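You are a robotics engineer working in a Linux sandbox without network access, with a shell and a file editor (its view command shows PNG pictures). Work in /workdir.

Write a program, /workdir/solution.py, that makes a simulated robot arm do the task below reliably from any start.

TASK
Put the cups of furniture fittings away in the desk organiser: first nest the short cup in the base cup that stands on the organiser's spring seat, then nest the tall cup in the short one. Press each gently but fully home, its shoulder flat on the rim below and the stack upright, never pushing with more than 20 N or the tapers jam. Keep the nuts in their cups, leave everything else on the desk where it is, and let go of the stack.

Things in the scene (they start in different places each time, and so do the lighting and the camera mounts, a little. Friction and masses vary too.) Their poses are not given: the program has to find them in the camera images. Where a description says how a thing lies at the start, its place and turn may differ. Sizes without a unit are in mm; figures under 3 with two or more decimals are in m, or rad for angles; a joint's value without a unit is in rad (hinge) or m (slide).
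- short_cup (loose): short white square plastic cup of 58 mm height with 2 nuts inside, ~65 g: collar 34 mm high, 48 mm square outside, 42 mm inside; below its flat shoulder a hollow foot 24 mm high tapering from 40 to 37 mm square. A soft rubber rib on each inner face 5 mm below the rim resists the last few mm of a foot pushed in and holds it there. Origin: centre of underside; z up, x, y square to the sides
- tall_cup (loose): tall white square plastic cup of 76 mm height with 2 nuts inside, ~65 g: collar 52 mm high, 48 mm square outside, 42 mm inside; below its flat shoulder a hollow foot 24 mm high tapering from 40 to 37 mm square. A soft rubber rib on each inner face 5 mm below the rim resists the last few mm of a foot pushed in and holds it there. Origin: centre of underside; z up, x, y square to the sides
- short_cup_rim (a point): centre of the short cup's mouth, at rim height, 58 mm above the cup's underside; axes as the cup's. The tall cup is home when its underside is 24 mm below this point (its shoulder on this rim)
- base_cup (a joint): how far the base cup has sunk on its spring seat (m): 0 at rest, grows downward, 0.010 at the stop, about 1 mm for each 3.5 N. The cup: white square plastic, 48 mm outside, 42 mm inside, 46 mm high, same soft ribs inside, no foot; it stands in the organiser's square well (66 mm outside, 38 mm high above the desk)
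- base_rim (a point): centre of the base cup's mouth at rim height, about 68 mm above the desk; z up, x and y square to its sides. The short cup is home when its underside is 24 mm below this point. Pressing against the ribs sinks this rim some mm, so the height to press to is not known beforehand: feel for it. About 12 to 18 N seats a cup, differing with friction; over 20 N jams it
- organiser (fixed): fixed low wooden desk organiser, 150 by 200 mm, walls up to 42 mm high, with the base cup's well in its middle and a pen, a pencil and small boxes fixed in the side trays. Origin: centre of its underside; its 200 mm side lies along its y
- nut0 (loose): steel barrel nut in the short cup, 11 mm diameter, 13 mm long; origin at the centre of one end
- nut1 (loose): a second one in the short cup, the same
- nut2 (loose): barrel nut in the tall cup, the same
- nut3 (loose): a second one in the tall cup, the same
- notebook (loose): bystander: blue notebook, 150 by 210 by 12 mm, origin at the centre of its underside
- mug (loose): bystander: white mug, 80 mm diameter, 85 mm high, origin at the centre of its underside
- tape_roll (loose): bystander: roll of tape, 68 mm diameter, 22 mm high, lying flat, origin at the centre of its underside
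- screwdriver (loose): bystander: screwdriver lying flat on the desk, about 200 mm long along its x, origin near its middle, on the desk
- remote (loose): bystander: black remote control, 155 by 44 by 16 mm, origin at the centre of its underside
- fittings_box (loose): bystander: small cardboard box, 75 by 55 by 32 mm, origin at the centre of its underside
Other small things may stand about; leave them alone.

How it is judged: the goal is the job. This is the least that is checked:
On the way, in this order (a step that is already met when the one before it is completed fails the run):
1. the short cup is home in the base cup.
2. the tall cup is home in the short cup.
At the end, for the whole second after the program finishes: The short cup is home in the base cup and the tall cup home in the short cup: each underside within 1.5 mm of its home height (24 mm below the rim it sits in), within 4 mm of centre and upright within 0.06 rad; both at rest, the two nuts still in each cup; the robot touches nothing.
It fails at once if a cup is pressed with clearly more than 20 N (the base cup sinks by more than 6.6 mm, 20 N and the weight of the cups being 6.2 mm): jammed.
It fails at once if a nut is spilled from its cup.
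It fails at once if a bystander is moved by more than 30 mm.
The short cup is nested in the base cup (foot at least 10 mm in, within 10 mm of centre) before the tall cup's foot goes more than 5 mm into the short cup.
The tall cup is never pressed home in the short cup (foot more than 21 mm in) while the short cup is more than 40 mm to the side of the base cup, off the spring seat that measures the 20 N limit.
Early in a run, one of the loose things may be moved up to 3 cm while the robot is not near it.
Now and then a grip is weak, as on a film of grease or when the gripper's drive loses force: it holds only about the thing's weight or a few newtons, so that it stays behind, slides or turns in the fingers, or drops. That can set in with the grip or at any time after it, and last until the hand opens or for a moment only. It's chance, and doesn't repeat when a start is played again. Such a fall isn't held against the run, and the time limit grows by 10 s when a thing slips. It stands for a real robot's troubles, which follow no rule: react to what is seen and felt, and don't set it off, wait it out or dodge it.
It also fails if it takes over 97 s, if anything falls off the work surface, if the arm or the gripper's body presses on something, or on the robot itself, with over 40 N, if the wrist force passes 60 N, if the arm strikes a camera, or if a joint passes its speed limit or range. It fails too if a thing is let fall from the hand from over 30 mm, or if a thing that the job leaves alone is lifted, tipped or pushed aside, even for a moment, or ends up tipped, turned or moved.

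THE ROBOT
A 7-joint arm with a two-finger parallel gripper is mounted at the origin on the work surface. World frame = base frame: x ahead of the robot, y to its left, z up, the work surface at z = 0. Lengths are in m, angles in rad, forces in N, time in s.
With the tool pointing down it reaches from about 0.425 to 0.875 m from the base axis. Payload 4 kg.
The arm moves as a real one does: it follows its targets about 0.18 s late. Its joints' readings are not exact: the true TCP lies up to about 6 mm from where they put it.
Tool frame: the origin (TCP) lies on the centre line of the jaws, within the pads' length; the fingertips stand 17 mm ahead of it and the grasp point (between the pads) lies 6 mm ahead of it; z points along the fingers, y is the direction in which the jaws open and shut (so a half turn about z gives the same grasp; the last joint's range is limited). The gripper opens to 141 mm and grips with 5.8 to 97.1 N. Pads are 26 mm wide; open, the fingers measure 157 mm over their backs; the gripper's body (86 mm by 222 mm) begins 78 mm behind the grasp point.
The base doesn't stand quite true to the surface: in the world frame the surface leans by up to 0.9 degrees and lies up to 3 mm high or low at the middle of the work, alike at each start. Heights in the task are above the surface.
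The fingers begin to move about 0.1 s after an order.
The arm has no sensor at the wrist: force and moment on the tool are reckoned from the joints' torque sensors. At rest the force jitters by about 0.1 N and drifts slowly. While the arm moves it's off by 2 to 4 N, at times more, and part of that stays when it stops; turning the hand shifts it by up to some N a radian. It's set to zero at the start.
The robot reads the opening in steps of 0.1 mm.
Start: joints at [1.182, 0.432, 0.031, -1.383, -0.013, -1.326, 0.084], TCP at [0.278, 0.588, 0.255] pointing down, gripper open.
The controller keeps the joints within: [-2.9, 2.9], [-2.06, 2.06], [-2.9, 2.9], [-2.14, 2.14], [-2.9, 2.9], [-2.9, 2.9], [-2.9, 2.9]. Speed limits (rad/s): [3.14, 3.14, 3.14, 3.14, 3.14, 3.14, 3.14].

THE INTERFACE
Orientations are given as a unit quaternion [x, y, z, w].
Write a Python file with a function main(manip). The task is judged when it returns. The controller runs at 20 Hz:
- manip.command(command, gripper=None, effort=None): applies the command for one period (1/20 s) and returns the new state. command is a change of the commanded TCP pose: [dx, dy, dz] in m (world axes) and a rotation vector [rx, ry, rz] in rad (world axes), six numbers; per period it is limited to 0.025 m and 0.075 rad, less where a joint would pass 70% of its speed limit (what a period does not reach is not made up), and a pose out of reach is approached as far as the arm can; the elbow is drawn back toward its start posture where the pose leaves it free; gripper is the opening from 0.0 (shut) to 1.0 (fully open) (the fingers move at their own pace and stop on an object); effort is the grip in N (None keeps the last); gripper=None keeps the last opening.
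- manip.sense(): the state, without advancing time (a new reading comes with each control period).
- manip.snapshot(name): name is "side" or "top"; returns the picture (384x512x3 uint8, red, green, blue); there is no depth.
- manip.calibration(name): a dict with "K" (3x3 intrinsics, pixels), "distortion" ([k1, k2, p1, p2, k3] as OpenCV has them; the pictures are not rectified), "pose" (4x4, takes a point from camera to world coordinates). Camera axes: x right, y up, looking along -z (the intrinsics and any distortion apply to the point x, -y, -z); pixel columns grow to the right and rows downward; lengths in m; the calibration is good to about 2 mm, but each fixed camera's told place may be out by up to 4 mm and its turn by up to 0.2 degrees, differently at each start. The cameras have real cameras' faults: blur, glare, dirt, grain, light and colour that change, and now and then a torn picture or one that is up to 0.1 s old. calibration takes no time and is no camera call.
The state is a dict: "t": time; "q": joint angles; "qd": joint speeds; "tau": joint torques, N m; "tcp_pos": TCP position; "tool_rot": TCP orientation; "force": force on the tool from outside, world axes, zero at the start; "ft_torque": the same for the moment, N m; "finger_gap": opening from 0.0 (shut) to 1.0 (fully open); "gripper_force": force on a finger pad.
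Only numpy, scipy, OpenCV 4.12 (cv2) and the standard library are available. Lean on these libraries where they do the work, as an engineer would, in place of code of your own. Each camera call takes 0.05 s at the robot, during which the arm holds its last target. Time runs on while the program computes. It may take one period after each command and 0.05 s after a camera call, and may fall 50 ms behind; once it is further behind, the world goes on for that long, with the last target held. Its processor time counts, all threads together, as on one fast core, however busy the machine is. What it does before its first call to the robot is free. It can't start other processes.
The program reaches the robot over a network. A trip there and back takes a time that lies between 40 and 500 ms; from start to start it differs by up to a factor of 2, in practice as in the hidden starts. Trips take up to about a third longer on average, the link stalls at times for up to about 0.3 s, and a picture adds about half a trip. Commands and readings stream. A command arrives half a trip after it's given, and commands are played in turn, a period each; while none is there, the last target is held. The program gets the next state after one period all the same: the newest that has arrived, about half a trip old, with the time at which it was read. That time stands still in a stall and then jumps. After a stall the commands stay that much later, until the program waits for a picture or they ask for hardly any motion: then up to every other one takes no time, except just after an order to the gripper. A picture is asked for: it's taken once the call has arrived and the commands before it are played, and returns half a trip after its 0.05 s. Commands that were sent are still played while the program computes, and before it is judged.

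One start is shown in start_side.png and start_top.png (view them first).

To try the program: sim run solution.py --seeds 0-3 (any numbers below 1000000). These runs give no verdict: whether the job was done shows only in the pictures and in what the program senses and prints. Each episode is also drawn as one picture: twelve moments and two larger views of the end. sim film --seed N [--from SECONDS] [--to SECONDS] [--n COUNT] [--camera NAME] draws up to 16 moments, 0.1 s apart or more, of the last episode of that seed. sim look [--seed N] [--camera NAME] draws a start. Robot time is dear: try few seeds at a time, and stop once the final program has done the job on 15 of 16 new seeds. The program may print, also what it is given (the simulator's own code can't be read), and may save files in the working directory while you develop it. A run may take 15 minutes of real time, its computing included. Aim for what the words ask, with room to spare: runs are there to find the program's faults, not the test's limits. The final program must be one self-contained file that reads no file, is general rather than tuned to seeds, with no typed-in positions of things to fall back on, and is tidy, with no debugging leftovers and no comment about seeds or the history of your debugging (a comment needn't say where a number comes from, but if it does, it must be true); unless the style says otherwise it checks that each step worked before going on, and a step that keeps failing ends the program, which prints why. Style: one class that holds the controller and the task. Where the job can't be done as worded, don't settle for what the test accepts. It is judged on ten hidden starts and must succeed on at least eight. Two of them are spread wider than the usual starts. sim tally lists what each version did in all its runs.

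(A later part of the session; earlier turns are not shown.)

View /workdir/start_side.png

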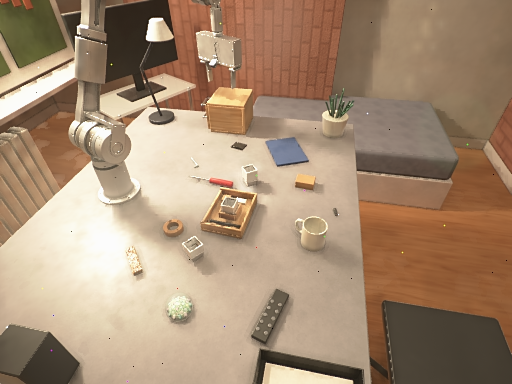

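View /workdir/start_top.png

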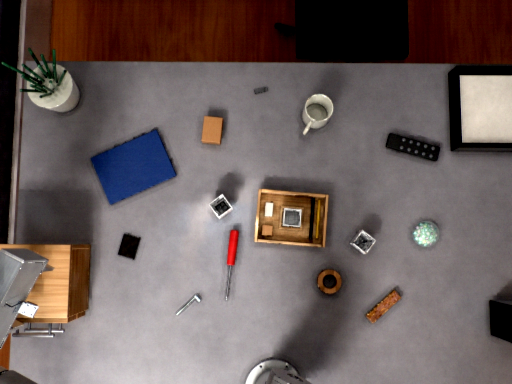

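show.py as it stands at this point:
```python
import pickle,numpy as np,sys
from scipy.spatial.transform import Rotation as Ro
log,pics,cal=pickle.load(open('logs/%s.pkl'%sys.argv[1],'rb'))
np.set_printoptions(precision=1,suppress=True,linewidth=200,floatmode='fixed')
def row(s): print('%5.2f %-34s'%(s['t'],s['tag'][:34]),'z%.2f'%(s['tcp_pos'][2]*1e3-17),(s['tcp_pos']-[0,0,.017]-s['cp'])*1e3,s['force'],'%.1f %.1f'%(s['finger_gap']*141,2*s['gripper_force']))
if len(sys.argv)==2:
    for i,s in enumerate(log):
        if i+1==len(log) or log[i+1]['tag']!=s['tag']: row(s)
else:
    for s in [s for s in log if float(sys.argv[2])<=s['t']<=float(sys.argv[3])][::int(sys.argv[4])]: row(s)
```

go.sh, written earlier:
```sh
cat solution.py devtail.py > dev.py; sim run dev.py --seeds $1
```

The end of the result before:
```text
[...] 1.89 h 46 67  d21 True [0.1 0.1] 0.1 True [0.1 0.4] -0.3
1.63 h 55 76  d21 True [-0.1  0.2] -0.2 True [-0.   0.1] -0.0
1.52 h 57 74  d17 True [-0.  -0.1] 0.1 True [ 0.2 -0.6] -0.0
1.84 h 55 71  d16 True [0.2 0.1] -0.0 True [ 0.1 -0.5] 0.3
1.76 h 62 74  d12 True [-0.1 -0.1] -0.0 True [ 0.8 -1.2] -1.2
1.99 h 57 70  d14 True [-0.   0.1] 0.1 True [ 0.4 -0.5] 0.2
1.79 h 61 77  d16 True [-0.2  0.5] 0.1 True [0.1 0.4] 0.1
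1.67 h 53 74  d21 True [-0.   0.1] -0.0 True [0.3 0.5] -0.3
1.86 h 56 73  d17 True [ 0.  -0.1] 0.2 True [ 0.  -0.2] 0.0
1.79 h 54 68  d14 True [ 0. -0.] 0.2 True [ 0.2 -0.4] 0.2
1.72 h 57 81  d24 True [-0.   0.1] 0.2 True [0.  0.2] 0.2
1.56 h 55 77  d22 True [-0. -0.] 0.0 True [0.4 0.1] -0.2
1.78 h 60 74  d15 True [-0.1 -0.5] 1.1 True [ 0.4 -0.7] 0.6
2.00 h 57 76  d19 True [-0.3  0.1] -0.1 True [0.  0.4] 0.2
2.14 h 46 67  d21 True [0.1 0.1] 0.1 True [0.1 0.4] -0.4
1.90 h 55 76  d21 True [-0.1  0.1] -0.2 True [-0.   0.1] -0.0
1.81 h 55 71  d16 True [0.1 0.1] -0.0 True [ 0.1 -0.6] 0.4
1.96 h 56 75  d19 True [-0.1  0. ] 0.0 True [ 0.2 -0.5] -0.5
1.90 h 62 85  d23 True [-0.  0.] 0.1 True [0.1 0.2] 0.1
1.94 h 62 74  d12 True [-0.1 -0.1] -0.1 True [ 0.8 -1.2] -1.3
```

```bash
cd /workdir; sh go.sh 9; sh go.sh 11-14
```

```text
seed 9: ran (61.56 s, 0.88 s of it while the program computed)
  peaks (forces smoothed over 0.04 s; joint_speed as a share of its limit): {'wrist_N': 17.76, 'joint_speed': 0.41}
  printed:
      0.0 s  rims seen 60 and 74 mm high
     13.9 s  base cup felt [-1.4  0.3  0.7] mm from where it was seen, seat 3.31 N/mm
     31.4 s  short cup lowered 23.6 mm into the mouth
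     36.6 s  short cup pressed with 16.4 N, +0.38 mm from home
     50.3 s  tall cup lowered 19.9 mm into the mouth
     56.3 s  tall cup pressed with 17.8 N, -0.24 mm from home
     56.9 s  both cups are home
     59.5 s  CHECK unloaded +0.36 mm
    logs/483.pkl
seed 9 drawn, picture: /workdir/pics/film_24_9.png
1 run
seed 11: ran (62.47 s, 0.83 s of it while the program computed)
  peaks (forces smoothed over 0.04 s; joint_speed as a share of its limit): {'wrist_N': 19.01, 'joint_speed': 0.42}
  printed:
      0.0 s  rims seen 62 and 74 mm high
     15.4 s  base cup felt [8.4 3.4 3.3] mm from where it was seen, seat 3.28 N/mm
     29.3 s  short cup lowered 25.0 mm into the mouth
     36.0 s  short cup pressed with 18.9 N, -0.01 mm from home
     51.2 s  tall cup lowered 19.3 mm into the mouth
     57.4 s  tall cup pressed with 17.7 N, +0.01 mm from home
     57.9 s  both cups are home
     60.5 s  CHECK unloaded +0.14 mm
    logs/9396.pkl
seed 12: ran (59.27 s, 0.78 s of it while the program computed)
  peaks (forces smoothed over 0.04 s; joint_speed as a share of its limit): {'wrist_N': 18.9, 'joint_speed': 0.41}
  printed:
      0.0 s  rims seen 58 and 79 mm high
     12.4 s  base cup felt [0.5 1.8 2.9] mm from where it was seen, seat 3.30 N/mm
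     26.1 s  short cup lowered 20.0 mm into the mouth
     32.5 s  short cup pressed with 19.0 N, +0.32 mm from home
     47.5 s  tall cup lowered 23.5 mm into the mouth
     54.2 s  tall cup pressed with 18.9 N, +0.19 mm from home
     54.8 s  both cups are home
     57.3 s  CHECK unloaded +0.58 mm
    logs/2093.pkl
seed 13: ran (68.08 s, 0.97 s of it while the program computed)
  peaks (forces smoothed over 0.04 s; joint_speed as a share of its limit): {'wrist_N': 18.76, 'joint_speed': 0.42}
  printed:
      0.0 s  rims seen 59 and 79 mm high
     14.8 s  base cup felt [0.4 2.7 5.2] mm from where it was seen, seat 3.26 N/mm
     32.4 s  short cup lowered 15.4 mm into the mouth
     40.3 s  short cup pressed with 18.9 N, +0.04 mm from home
     54.9 s  tall cup lowered 24.2 mm into the mouth
     62.4 s  tall cup pressed with 18.9 N, +0.13 mm from home
     63.0 s  both cups are home
     65.9 s  CHECK unloaded +0.20 mm
    logs/5690.pkl
seed 14: ran (58.04 s, 0.74 s of it while the program computed)
  peaks (forces smoothed over 0.04 s; joint_speed as a share of its limit): {'wrist_N': 18.85, 'joint_speed': 0.41}
  printed:
      0.0 s  rims seen 52 and 69 mm high
     13.6 s  base cup felt [6.3 0.1 2.2] mm from where it was seen, seat 3.23 N/mm
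     26.6 s  short cup lowered 22.9 mm into the mouth
     33.3 s  short cup pressed with 18.9 N, +0.26 mm from home
     46.4 s  tall cup lowered 19.1 mm into the mouth
     53.2 s  tall cup pressed with 18.9 N, +0.27 mm from home
     53.7 s  both cups are home
     56.1 s  CHECK unloaded +0.59 mm
    logs/2878.pkl
seed 11 drawn, picture: /workdir/pics/film_28_11.png
seed 12 drawn, picture: /workdir/pics/film_28_12.png
seed 13 drawn, picture: /workdir/pics/film_28_13.png
seed 14 drawn, picture: /workdir/pics/film_28_14.png
4 run
```

```bash
cd /workdir; cat > weak.py <<'E'
import pickle,glob,numpy as np
for f in sorted(glob.glob('/workdir/logs/*'),key=lambda f:int(f[14:-4])):
    log,_,_=pickle.load(open(f,'rb')); h=[s for s in log if s['op']==.025 and ('insert' in s['tag'])]
    w=[(round(s['t'],1),round(2*s['gripper_force'],1)) for s in h if s['gripper_force']<26]
    print(f,len(w),w[:1],w[-1:],'minq4 %.2f'%min(s['q'][3] for s in log),'minr %.3f'%min(np.hypot(*s['cp'][:2]) for s in log),'max|q7| %.2f'%max(abs(s['q'][6]) for s in log))
E
python3 weak.py; python3 show.py 9396 27.5 30.5 3
cat solution.py devtail.py > inj.py; cat >> inj.py <<'E'
# fault injection: the hand lets go for a moment at a chosen point of the first carry
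_ins=Dev.insert; _step=Dev.step
def ins(self,cup,ih):
    self.cup=cup; return _ins(self,cup,ih)
def step(self,*a,**k):
    cup=getattr(self,'cup',None); mode={15:0,16:1,17:2,18:3}[SEED]
    if cup is not None and not getattr(self,'dropped',0) and self.opening==.025:
        d=np.linalg.norm(self.tip[:2]-self.stack_xy); up=self.tip[2]-cup.stand[2]
        if [up>.012, up>.08 , d<.06, d<.003 and up<.09][mode]: self.dropped=1; self.n=4; self.say('INJECT')
    if getattr(self,'n',0)>0:
        self.n-=1; o=self.opening; self.opening=.054; _step(self,*a,**k); self.opening=o
    else: _step(self,*a,**k)
Dev.insert=ins; Dev.step=step
E
for s in 15 16 17 18; do (echo "SEED=$s"; cat inj.py) > inj$s.py; sim run inj$s.py --seeds $s > o$s.txt 2>&1 & done; wait; cat o1[5-8].txt
```

```text
/workdir/logs/0.pkl 0 [] [] minq4 -2.07 minr 0.469 max|q7| 1.07
/workdir/logs/483.pkl 0 [] [] minq4 -1.96 minr 0.485 max|q7| 1.24
/workdir/logs/2093.pkl 0 [] [] minq4 -1.91 minr 0.520 max|q7| 1.28
/workdir/logs/2101.pkl 0 [] [] minq4 -2.00 minr 0.474 max|q7| 1.37
/workdir/logs/2445.pkl 0 [] [] minq4 -2.04 minr 0.486 max|q7| 1.70
/workdir/logs/2878.pkl 0 [] [] minq4 -1.86 minr 0.542 max|q7| 1.88
/workdir/logs/3064.pkl 0 [] [] minq4 -1.98 minr 0.519 max|q7| 0.97
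/workdir/logs/3441.pkl 0 [] [] minq4 -1.92 minr 0.531 max|q7| 1.70
/workdir/logs/5355.pkl 0 [] [] minq4 -1.76 minr 0.550 max|q7| 1.93
/workdir/logs/5690.pkl 126 [(48.3, 35.1)] [(54.5, 31.5)] minq4 -1.85 minr 0.573 max|q7| 2.07
/workdir/logs/7998.pkl 0 [] [] minq4 -1.89 minr 0.558 max|q7| 1.91
/workdir/logs/9396.pkl 116 [(23.2, 27.0)] [(28.9, 16.1)] minq4 -1.96 minr 0.529 max|q7| 1.13
27.52 lower_held<insert<nest             z108.86 [ 0.0 -0.0  5.0] [ 0.2 -0.7  0.7] 48.2 16.1
27.68 lower_held<insert<nest             z106.19 [ 0.0 -0.0  4.9] [ 0.3 -1.5  0.6] 48.2 16.1
27.83 lower_held<insert<nest             z103.64 [ 0.0 -0.0  4.8] [ 0.1 -1.5  0.4] 48.2 16.1
27.98 lower_held<insert<nest             z101.06 [ 0.0 -0.0  4.9] [-0.1 -1.1  0.9] 48.2 16.1
28.13 lower_held<insert<nest             z98.51 [ 0.0 -0.0  4.8] [ 0.1 -0.9  1.4] 48.2 16.1
28.28 lower_held<insert<nest             z95.94 [0.0 0.0 4.8] [-0.0 -1.0  1.8] 48.2 16.1
28.43 lower_held<insert<nest             z93.37 [ 0.0 -0.0  4.8] [-0.7 -0.6  1.8] 48.2 16.1
28.58 lower_held<insert<nest             z90.80 [-0.1 -0.1  4.8] [-1.1  0.2  1.9] 48.2 16.1
28.73 lower_held<insert<nest             z88.42 [-0.1 -0.0  5.0] [-0.8  0.0  3.1] 48.2 16.1
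28.88 lower_held<insert<nest             z86.05 [-0.0  0.0  5.0] [-0.7 -0.3  3.0] 48.2 16.1
29.03 lower_held<insert<nest             z83.53 [0.0 0.0 5.0] [-0.9 -0.6  4.5] 48.0 60.0
29.18 lower_held<insert<nest             z81.58 [0.0 0.0 3.1] [-1.6 -0.3  7.4] 48.0 60.0
29.33 wait<open_to<insert                z80.33 [ 0.0  0.0 -3.2] [-1.8 -0.2 10.2] 48.0 60.0
29.48 wait<open_to<insert                z80.24 [ 0.0  0.0 -3.3] [-1.3 -0.2 10.3] 48.0 60.0
29.63 wait<open_to<insert                z79.68 [-0.8 -0.1 -3.8] [-0.7 -1.1  1.0] 63.5 0.0
29.78 move<fingers_above<seat            z80.06 [-1.6 -0.3 -4.6] [-0.3 -0.9  1.0] 75.3 0.0
29.93 move<fingers_above<seat            z81.56 [ -1.6  -0.4 -15.6] [-0.6 -1.5  0.0] 76.0 0.0
30.08 move<fingers_above<seat            z87.70 [ -1.1  -0.3 -24.5] [-1.4 -0.9 -1.5] 76.0 0.0
30.23 wait<fingers_above<seat            z100.61 [ -0.2  -0.2 -15.7] [-1.1 -0.8 -1.7] 76.0 0.0
30.38 wait<fingers_above<seat            z113.05 [ 0.5 -0.0 -3.3] [-0.7 -0.7 -0.5] 76.0 0.0
seed 15: ran (56.56 s, 2.08 s of it while the program computed)
  peaks (forces smoothed over 0.04 s; joint_speed as a share of its limit): {'wrist_N': 14.04, 'joint_speed': 0.41}
  printed:
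      0.0 s  rims seen 58 and 71 mm high
     17.3 s  base cup felt [4.6 1.3 4.3] mm from where it was seen, seat 3.29 N/mm
     26.1 s  INJECT
     26.5 s  short cup: lost
     34.8 s  short cup: missed
     45.1 s  short cup: absent
     54.7 s  short cup: absent
     55.1 s  stopped: the short cup is not home after 4 attempts
    logs/7703.pkl
seed 15 drawn, picture: /workdir/pics/film_29_15.png
1 run
seed 16: ran (72.14 s, 1.05 s of it while the program computed)
  peaks (forces smoothed over 0.04 s; joint_speed as a share of its limit): {'wrist_N': 18.99, 'joint_speed': 0.42}
  printed:
      0.0 s  rims seen 53 and 76 mm high
     15.1 s  base cup felt [6.9 7.9 3. ] mm from where it was seen, seat 3.24 N/mm
     23.7 s  INJECT
     24.0 s  short cup: lost
     40.1 s  short cup lowered 17.8 mm into the mouth
     47.0 s  short cup pressed with 19.0 N, +0.32 mm from home
     60.4 s  tall cup lowered 22.6 mm into the mouth
     67.2 s  tall cup pressed with 18.9 N, +0.00 mm from home
     67.8 s  both cups are home
     70.2 s  CHECK unloaded +0.30 mm
    logs/3777.pkl
seed 16 drawn, picture: /workdir/pics/film_31_16.png
1 run
seed 17: ran (59.98 s, 2.27 s of it while the program computed)
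  peaks (forces smoothed over 0.04 s; joint_speed as a share of its limit): {'wrist_N': 20.57, 'joint_speed': 0.42}
  printed:
      0.0 s  rims seen 53 and 68 mm high
     15.2 s  base cup felt [ 8.4 -1.9  1.1] mm from where it was seen, seat 3.19 N/mm
     24.7 s  INJECT
     25.1 s  short cup lowered -32.4 mm into the mouth
     29.6 s  short cup: absent
     38.9 s  short cup: absent
     48.5 s  short cup: absent
     58.0 s  short cup: absent
     58.6 s  stopped: the short cup is not home after 4 attempts
    logs/635.pkl
seed 17 drawn, picture: /workdir/pics/film_30_17.png
1 run
seed 18: ran (63.48 s, 1.88 s of it while the program computed)
  peaks (forces smoothed over 0.04 s; joint_speed as a share of its limit): {'wrist_N': 13.49, 'joint_speed': 0.41}
  printed:
      0.0 s  rims seen 64 and 75 mm high
     17.6 s  base cup felt [3.9 2.1 3.6] mm from where it was seen, seat 3.28 N/mm
     28.9 s  INJECT
     29.2 s  short cup lowered -16.7 mm into the mouth
     34.2 s  short cup: absent
     43.4 s  short cup: absent
     52.5 s  short cup: absent
     61.6 s  short cup: absent
     62.1 s  stopped: the short cup is not home after 4 attempts
    logs/1481.pkl
seed 18 drawn, picture: /workdir/pics/film_32_18.png
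1 run
```

```bash
cd /workdir; python3 - <<'E'
import pickle,cv2,numpy as np
R=[]
for k in (7703,3777,635,1481):
    log,p,c=pickle.load(open('logs/%d.pkl'%k,'rb')); p=[x for x in p[::3]]
    T=[x for x in p if x[0]=='top']; S=[x for x in p if x[0]=='side']; print(k,[(x[0],round(log[x[1]-1]['t'],1)) for x in p])
    f=lambda x,b:cv2.resize(x[2][b[0]:b[0]+160,b[1]:b[1]+260,::-1],None,fx=2,fy=2,interpolation=cv2.INTER_CUBIC)
    t1=[x for x in T if x[1] and log[x[1]-1]['t']>25][0]
    R.append(np.hstack([f(T[0],(120,130)),f(t1,(120,130)),f(T[-1],(120,130)),f(S[-1],(130,130))]))
cv2.imwrite('z.png',np.vstack(R))
E
python3 show.py 7703 | awk '$1>24 && $1<36'; python3 show.py 1481 28.7 29.6 1; python3 show.py 635 24.5 25.5 1; python3 show.py 5690 47.5 55 6;  python3 show.py 9396 22.5 24 2
```

View /workdir/z.png

```text
7703 [('top', 55.1), ('side', 55.1), ('top', 18.2), ('top', 28.9), ('top', 28.9), ('side', 28.9), ('top', 37.8), ('top', 37.8), ('side', 37.8), ('top', 45.6), ('top', 47.5), ('top', 47.5), ('side', 47.5)]
3777 [('top', 70.8), ('side', 70.8), ('top', 15.8), ('top', 26.0), ('top', 47.4)]
635 [('top', 58.6), ('side', 58.6), ('top', 15.9), ('top', 30.3), ('top', 32.0), ('top', 32.0), ('side', 32.0), ('top', 39.5), ('top', 41.3), ('top', 41.3), ('side', 41.3), ('top', 49.3), ('top', 51.1), ('top', 51.1), ('side', 51.1)]
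1481 [('top', 62.1), ('side', 62.1), ('top', 18.4), ('top', 34.7), ('top', 36.4), ('top', 36.4), ('side', 36.4), ('top', 43.9), ('top', 45.5), ('top', 45.5), ('side', 45.5), ('top', 53.0), ('top', 54.6), ('top', 54.6), ('side', 54.6)]
24.79 step<move<pick                     z42.54 [ 0.1 -0.1  0.3] [ 0.1 -0.7  0.1] 86.0 0.0
24.85 step<move<reach_down               z42.55 [ 0.2 -0.2  0.3] [ 0.0 -0.6 -0.4] 86.0 0.0
25.04 step<wait<settle                   z42.55 [ 0.7 -1.4  0.3] [1.0 0.3 0.2] 85.4 0.0
25.65 step<wait<close                    z44.17 [-0.7  1.3  1.9] [ 0.9 -1.9 -0.9] 48.0 59.9
26.49 step<move<insert                   z113.62 [  0.5   1.1 -28.1] [-0.1 -1.3 -0.7] 52.7 0.0
27.09 step<wait<open_to                  z142.14 [-0.1 -0.0  0.4] [ 1.0 -0.2 -0.6] 80.8 0.0
28.74 step<move<step_aside               z213.03 [20.6 33.3 -7.0] [0.5 0.2 0.4] 86.0 0.0
28.94 step<wait<settle                   z219.51 [ 5.4  4.6 -0.5] [ 0.7 -0.5 -0.1] 86.0 0.0
32.11 step<move<hover_over               z137.93 [20.9  2.1 22.9] [1.1 1.1 2.2] 86.0 0.0
32.37 step<wait<settle                   z117.71 [-0.7 -0.8  2.7] [-0.5 -0.5  1.0] 86.0 0.0
33.61 step<move<reach_down               z52.11 [-0.0  0.0  9.8] [-0.6 -0.2  3.2] 86.0 0.0
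33.82 step<wait<settle                   z44.15 [-0.0  0.0  1.9] [-1.4 -0.5  2.1] 86.0 0.0
34.76 step<wait<close                    z42.21 [-0.7  0.1 -0.1] [-0.7 -0.8  2.1] 25.0 0.0
35.31 step<wait<open_to                  z42.40 [-0.2  0.0  0.1] [-1.4 -0.7  1.4] 67.5 0.0
35.96 step<move<rise                     z78.14 [  0.1   0.5 -36.9] [-1.5  0.7 -1.3] 86.0 0.0
28.73 step<lower_held<insert             z134.18 [0.8 1.8 4.8] [ 0.1 -0.7 -0.6] 48.0 60.0
28.77 step<lower_held<insert             z133.39 [0.6 1.4 4.9] [ 0.2 -0.5 -0.1] 48.0 60.0
28.82 step<lower_held<insert             z132.55 [0.5 1.2 4.9] [ 0.0 -0.3 -0.2] 48.0 60.0
28.88 step<lower_held<insert             z131.66 [0.4 0.8 4.8] [-0.3 -0.4 -0.4] 48.0 60.0
28.93 step<lower_held<insert             z130.76 [0.3 0.5 4.8] [-0.3 -0.5 -0.3] 48.0 60.0
28.98 step<lower_held<insert             z129.88 [0.2 0.1 4.8] [-0.4 -0.7 -0.1] 48.0 60.0
29.02 step<lower_held<insert             z129.02 [ 0.2 -0.1  4.8] [-0.1 -0.6 -0.3] 48.0 60.0
29.07 step<lower_held<insert             z128.16 [ 0.1 -0.2  4.8] [ 0.0 -0.6  0.0] 48.2 4.9
29.12 step<lower_held<insert             z127.37 [ 0.2 -0.2  4.9] [ 0.0 -0.7  0.7] 51.4 0.0
29.18 step<lower_held<insert             z126.53 [ 0.2 -0.2  4.9] [ 0.3 -1.0  0.7] 53.1 0.0
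29.23 step<lower_held<insert             z125.64 [ 0.2 -0.2 -0.9] [ 0.2 -1.0  0.5] 53.6 0.0
29.27 step<wait<open_to                  z124.74 [ 0.1 -0.2 -1.8] [ 0.0 -0.9  0.7] 53.8 0.0
29.32 step<wait<open_to                  z123.88 [ 0.1 -0.2 -2.7] [ 0.1 -1.0  0.8] 50.1 0.0
29.38 step<wait<open_to                  z123.66 [-0.1 -0.1 -2.9] [ 0.2 -0.8  0.6] 44.1 0.0
29.43 step<wait<open_to                  z123.87 [ 0.0 -0.1 -2.7] [ 0.7 -1.0  1.3] 38.8 0.0
29.48 step<wait<open_to                  z123.73 [-0.6 -0.2 -2.8] [ 0.7 -1.1  0.2] 43.4 0.0
29.53 step<wait<open_to                  z123.86 [-1.0 -0.2 -2.7] [ 1.4 -0.9  0.6] 49.5 0.0
29.57 step<wait<open_to                  z123.74 [-1.5 -0.3 -2.8] [ 1.0 -0.8 -0.4] 55.1 0.0
24.50 step<move<insert                   z139.04 [-4.0 74.5  2.5] [ 0.1  2.7 -0.5] 48.0 59.8
24.55 step<move<insert                   z139.05 [-2.1 71.6  2.6] [ 0.3  1.9 -0.2] 48.0 59.8
24.60 step<move<insert                   z139.05 [-0.4 67.3  2.6] [0.6 1.8 0.5] 48.0 59.8
24.65 step<move<insert                   z139.05 [ 0.9 61.6  2.5] [ 0.6  2.1 -0.0] 48.0 59.8
24.70 step<move<insert                   z139.05 [ 1.8 54.4  2.5] [0.7 1.8 0.5] 48.0 59.8
24.75 step<move<insert                   z139.04 [ 2.3 45.4  2.5] [ 0.1  3.4 -0.4] 48.0 59.8
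24.80 step<move<insert                   z139.04 [ 2.1 34.4  2.5] [ 1.1  2.4 -0.0] 48.0 59.8
24.84 step<wait<settle                   z139.06 [ 1.6 24.6  2.6] [ 1.4  0.2 -0.7] 48.0 59.8
24.90 step<wait<settle                   z139.16 [ 0.5 13.5  2.7] [ 0.6  0.6 -0.6] 48.0 59.8
24.95 step<wait<settle                   z139.16 [0.0 6.9 2.7] [0.1 0.5 0.6] 49.7 0.0
25.00 step<wait<settle                   z139.16 [-0.1  2.8  2.7] [-0.0  0.9  0.6] 52.5 0.0
25.05 step<wait<settle                   z138.86 [0.1 1.1 2.4] [-0.3  1.0  0.5] 53.5 0.0
25.10 step<lower_held<insert             z138.46 [ 0.2  0.6 -0.4] [-0.3  2.2  0.7] 53.8 0.0
25.15 step<wait<open_to                  z138.14 [ 0.2  0.2 -0.7] [-0.2  2.0  0.7] 52.3 0.0
25.19 step<wait<open_to                  z137.86 [ 0.2 -0.0 -1.0] [-0.1  2.1  1.0] 48.2 0.0
25.25 step<wait<open_to                  z137.64 [ 0.1  0.0 -1.2] [0.4 2.1 0.9] 40.8 0.0
25.30 step<wait<open_to                  z137.95 [-0.0  0.2 -0.9] [0.2 1.8 1.1] 34.0 0.0
25.35 step<wait<open_to                  z138.24 [ 0.1  0.3 -0.6] [0.2 1.7 0.7] 33.2 0.0
25.40 step<wait<open_to                  z138.46 [ 0.2  0.6 -0.4] [-0.1  1.2  0.5] 38.3 0.0
25.45 step<wait<open_to                  z138.56 [ 0.2  1.0 -0.3] [0.4 1.1 0.3] 44.8 0.0
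25.50 step<wait<open_to                  z138.65 [ 0.2  1.4 -0.2] [0.3 0.7 0.4] 51.7 0.0
47.50 move<reach_down<grip               z59.58 [ 1.6  1.3 -1.6] [1.0 0.6 0.8] 86.0 0.0
47.80 wait<close<grip                    z59.72 [ 2.0 -1.2 -1.5] [1.1 0.8 0.7] 71.5 0.0
48.09 wait<close<grip                    z60.53 [-0.2 -1.6 -0.7] [ 2.3 -1.2 -0.4] 48.0 60.0
48.40 move<insert<nest                   z62.75 [-2.0  2.3 -8.2] [ 1.9 -1.1 -1.2] 48.0 31.5
48.70 move<insert<nest                   z76.59 [ -0.3  -0.9 -50.3] [ 1.8  0.1 -3.8] 48.0 31.5
48.99 move<insert<nest                   z131.76 [  2.6  -2.4 -51.1] [ 0.6  1.7 -2.6] 48.0 31.5
49.30 move<insert<nest                   z183.55 [-5.5  1.9 -9.0] [ 0.8  0.4 -1.7] 48.0 31.5
49.59 move<insert<nest                   z194.83 [-51.1  29.8   2.3] [-1.6  1.6 -1.1] 48.0 31.5
49.89 move<insert<nest                   z195.49 [-73.0  56.7   2.9] [-1.5  2.0 -0.6] 48.0 31.5
50.20 move<insert<nest                   z195.39 [-66.2  72.4   2.8] [-0.5  2.8 -1.5] 48.0 31.5
50.49 move<insert<nest                   z195.43 [-42.7  61.4   2.9] [ 0.5  0.5 -0.9] 48.0 31.5
50.80 wait<settle<insert                 z195.62 [-7.7  6.7  3.0] [ 1.6  0.5 -0.4] 48.0 31.5
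51.10 lower_held<insert<nest             z193.68 [-1.1  4.1  3.1] [ 1.5 -1.1 -0.5] 48.0 31.5
51.40 lower_held<insert<nest             z191.29 [0.5 1.3 5.2] [ 0.1  1.8 -0.6] 48.0 31.5
51.70 lower_held<insert<nest             z186.86 [ 0.9 -0.7  4.9] [ 0.2  1.7 -0.4] 48.0 31.5
52.00 lower_held<insert<nest             z181.84 [-0.1  0.9  4.7] [ 0.8 -0.0 -0.2] 48.0 31.5
52.30 lower_held<insert<nest             z176.81 [-0.1  0.6  4.7] [ 0.3  0.9 -0.1] 48.0 31.5
52.59 lower_held<insert<nest             z171.87 [ 0.1 -0.6  5.0] [0.8 0.5 0.2] 48.0 31.5
52.89 lower_held<insert<nest             z166.81 [ 0.2 -1.0  5.0] [0.7 0.5 0.0] 48.0 31.5
53.20 lower_held<insert<nest             z161.56 [ 0.1 -0.9  4.7] [0.3 0.5 0.4] 48.0 31.5
53.50 lower_held<insert<nest             z156.45 [ 0.1 -0.7  4.7] [0.4 0.5 0.7] 48.0 31.5
53.80 lower_held<insert<nest             z151.39 [-0.1 -0.5  4.7] [0.8 0.8 1.3] 48.0 31.5
54.09 lower_held<insert<nest             z146.50 [-0.3 -0.5  4.8] [1.3 1.3 1.2] 48.0 31.5
54.40 lower_held<insert<nest             z141.67 [-0.2 -0.7  4.7] [0.0 1.0 3.0] 48.0 31.5
54.69 lower_held<insert<nest             z137.29 [ 0.1 -0.3  4.6] [-1.5  1.5  6.5] 48.0 60.0
55.00 wait<open_to<insert                z135.05 [ 0.1 -0.3 -3.4] [-3.1  1.7 10.2] 48.0 60.0
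22.53 wait<settle<reach_down             z39.89 [ 1.1  0.6 -1.4] [ 0.7 -0.6  0.7] 86.0 0.0
22.63 wait<close<grip                    z39.92 [ 1.0  0.4 -1.4] [ 0.8 -0.6  0.6] 83.0 0.0
22.73 wait<close<grip                    z40.19 [ 0.6  0.1 -1.1] [ 1.3 -0.2  0.8] 71.5 0.0
22.83 wait<close<grip                    z40.44 [-0.2 -0.3 -0.9] [1.9 0.2 0.5] 65.4 0.0
22.93 wait<close<grip                    z40.46 [-1.0 -0.8 -0.9] [ 2.0 -0.4  0.3] 52.7 0.0
23.03 wait<close<grip                    z40.67 [-1.5 -0.9 -0.6] [ 1.7 -0.6 -0.5] 48.0 59.9
23.13 wait<close<grip                    z41.47 [-0.9 -0.6  0.2] [ 1.8 -0.9 -1.2] 48.0 59.9
23.23 move<insert<nest                   z42.26 [-0.3 -0.2 -3.8] [ 1.1 -1.1 -1.2] 48.2 17.1
23.33 move<insert<nest                   z42.96 [  0.2   0.1 -15.4] [ 0.4 -1.1 -1.6] 48.2 16.1
23.43 move<insert<nest                   z44.32 [  0.4   0.4 -31.2] [ 1.2 -0.6 -2.6] 48.2 16.1
23.53 move<insert<nest                   z51.12 [ -0.5  -0.3 -43.6] [-0.2 -0.6 -3.6] 48.2 16.1
23.62 move<insert<nest                   z63.61 [ -0.0  -0.3 -49.7] [ 0.3  0.0 -3.0] 48.2 16.1
23.73 move<insert<nest                   z82.18 [  0.4  -0.1 -46.2] [-0.1 -0.1 -3.0] 48.2 16.1
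23.83 move<insert<nest                   z100.41 [  0.7   0.0 -36.8] [-0.1 -0.8 -2.8] 48.2 16.1
23.93 move<insert<nest                   z117.06 [  0.0   0.9 -21.4] [-0.4 -0.2 -2.3] 48.2 16.1
```

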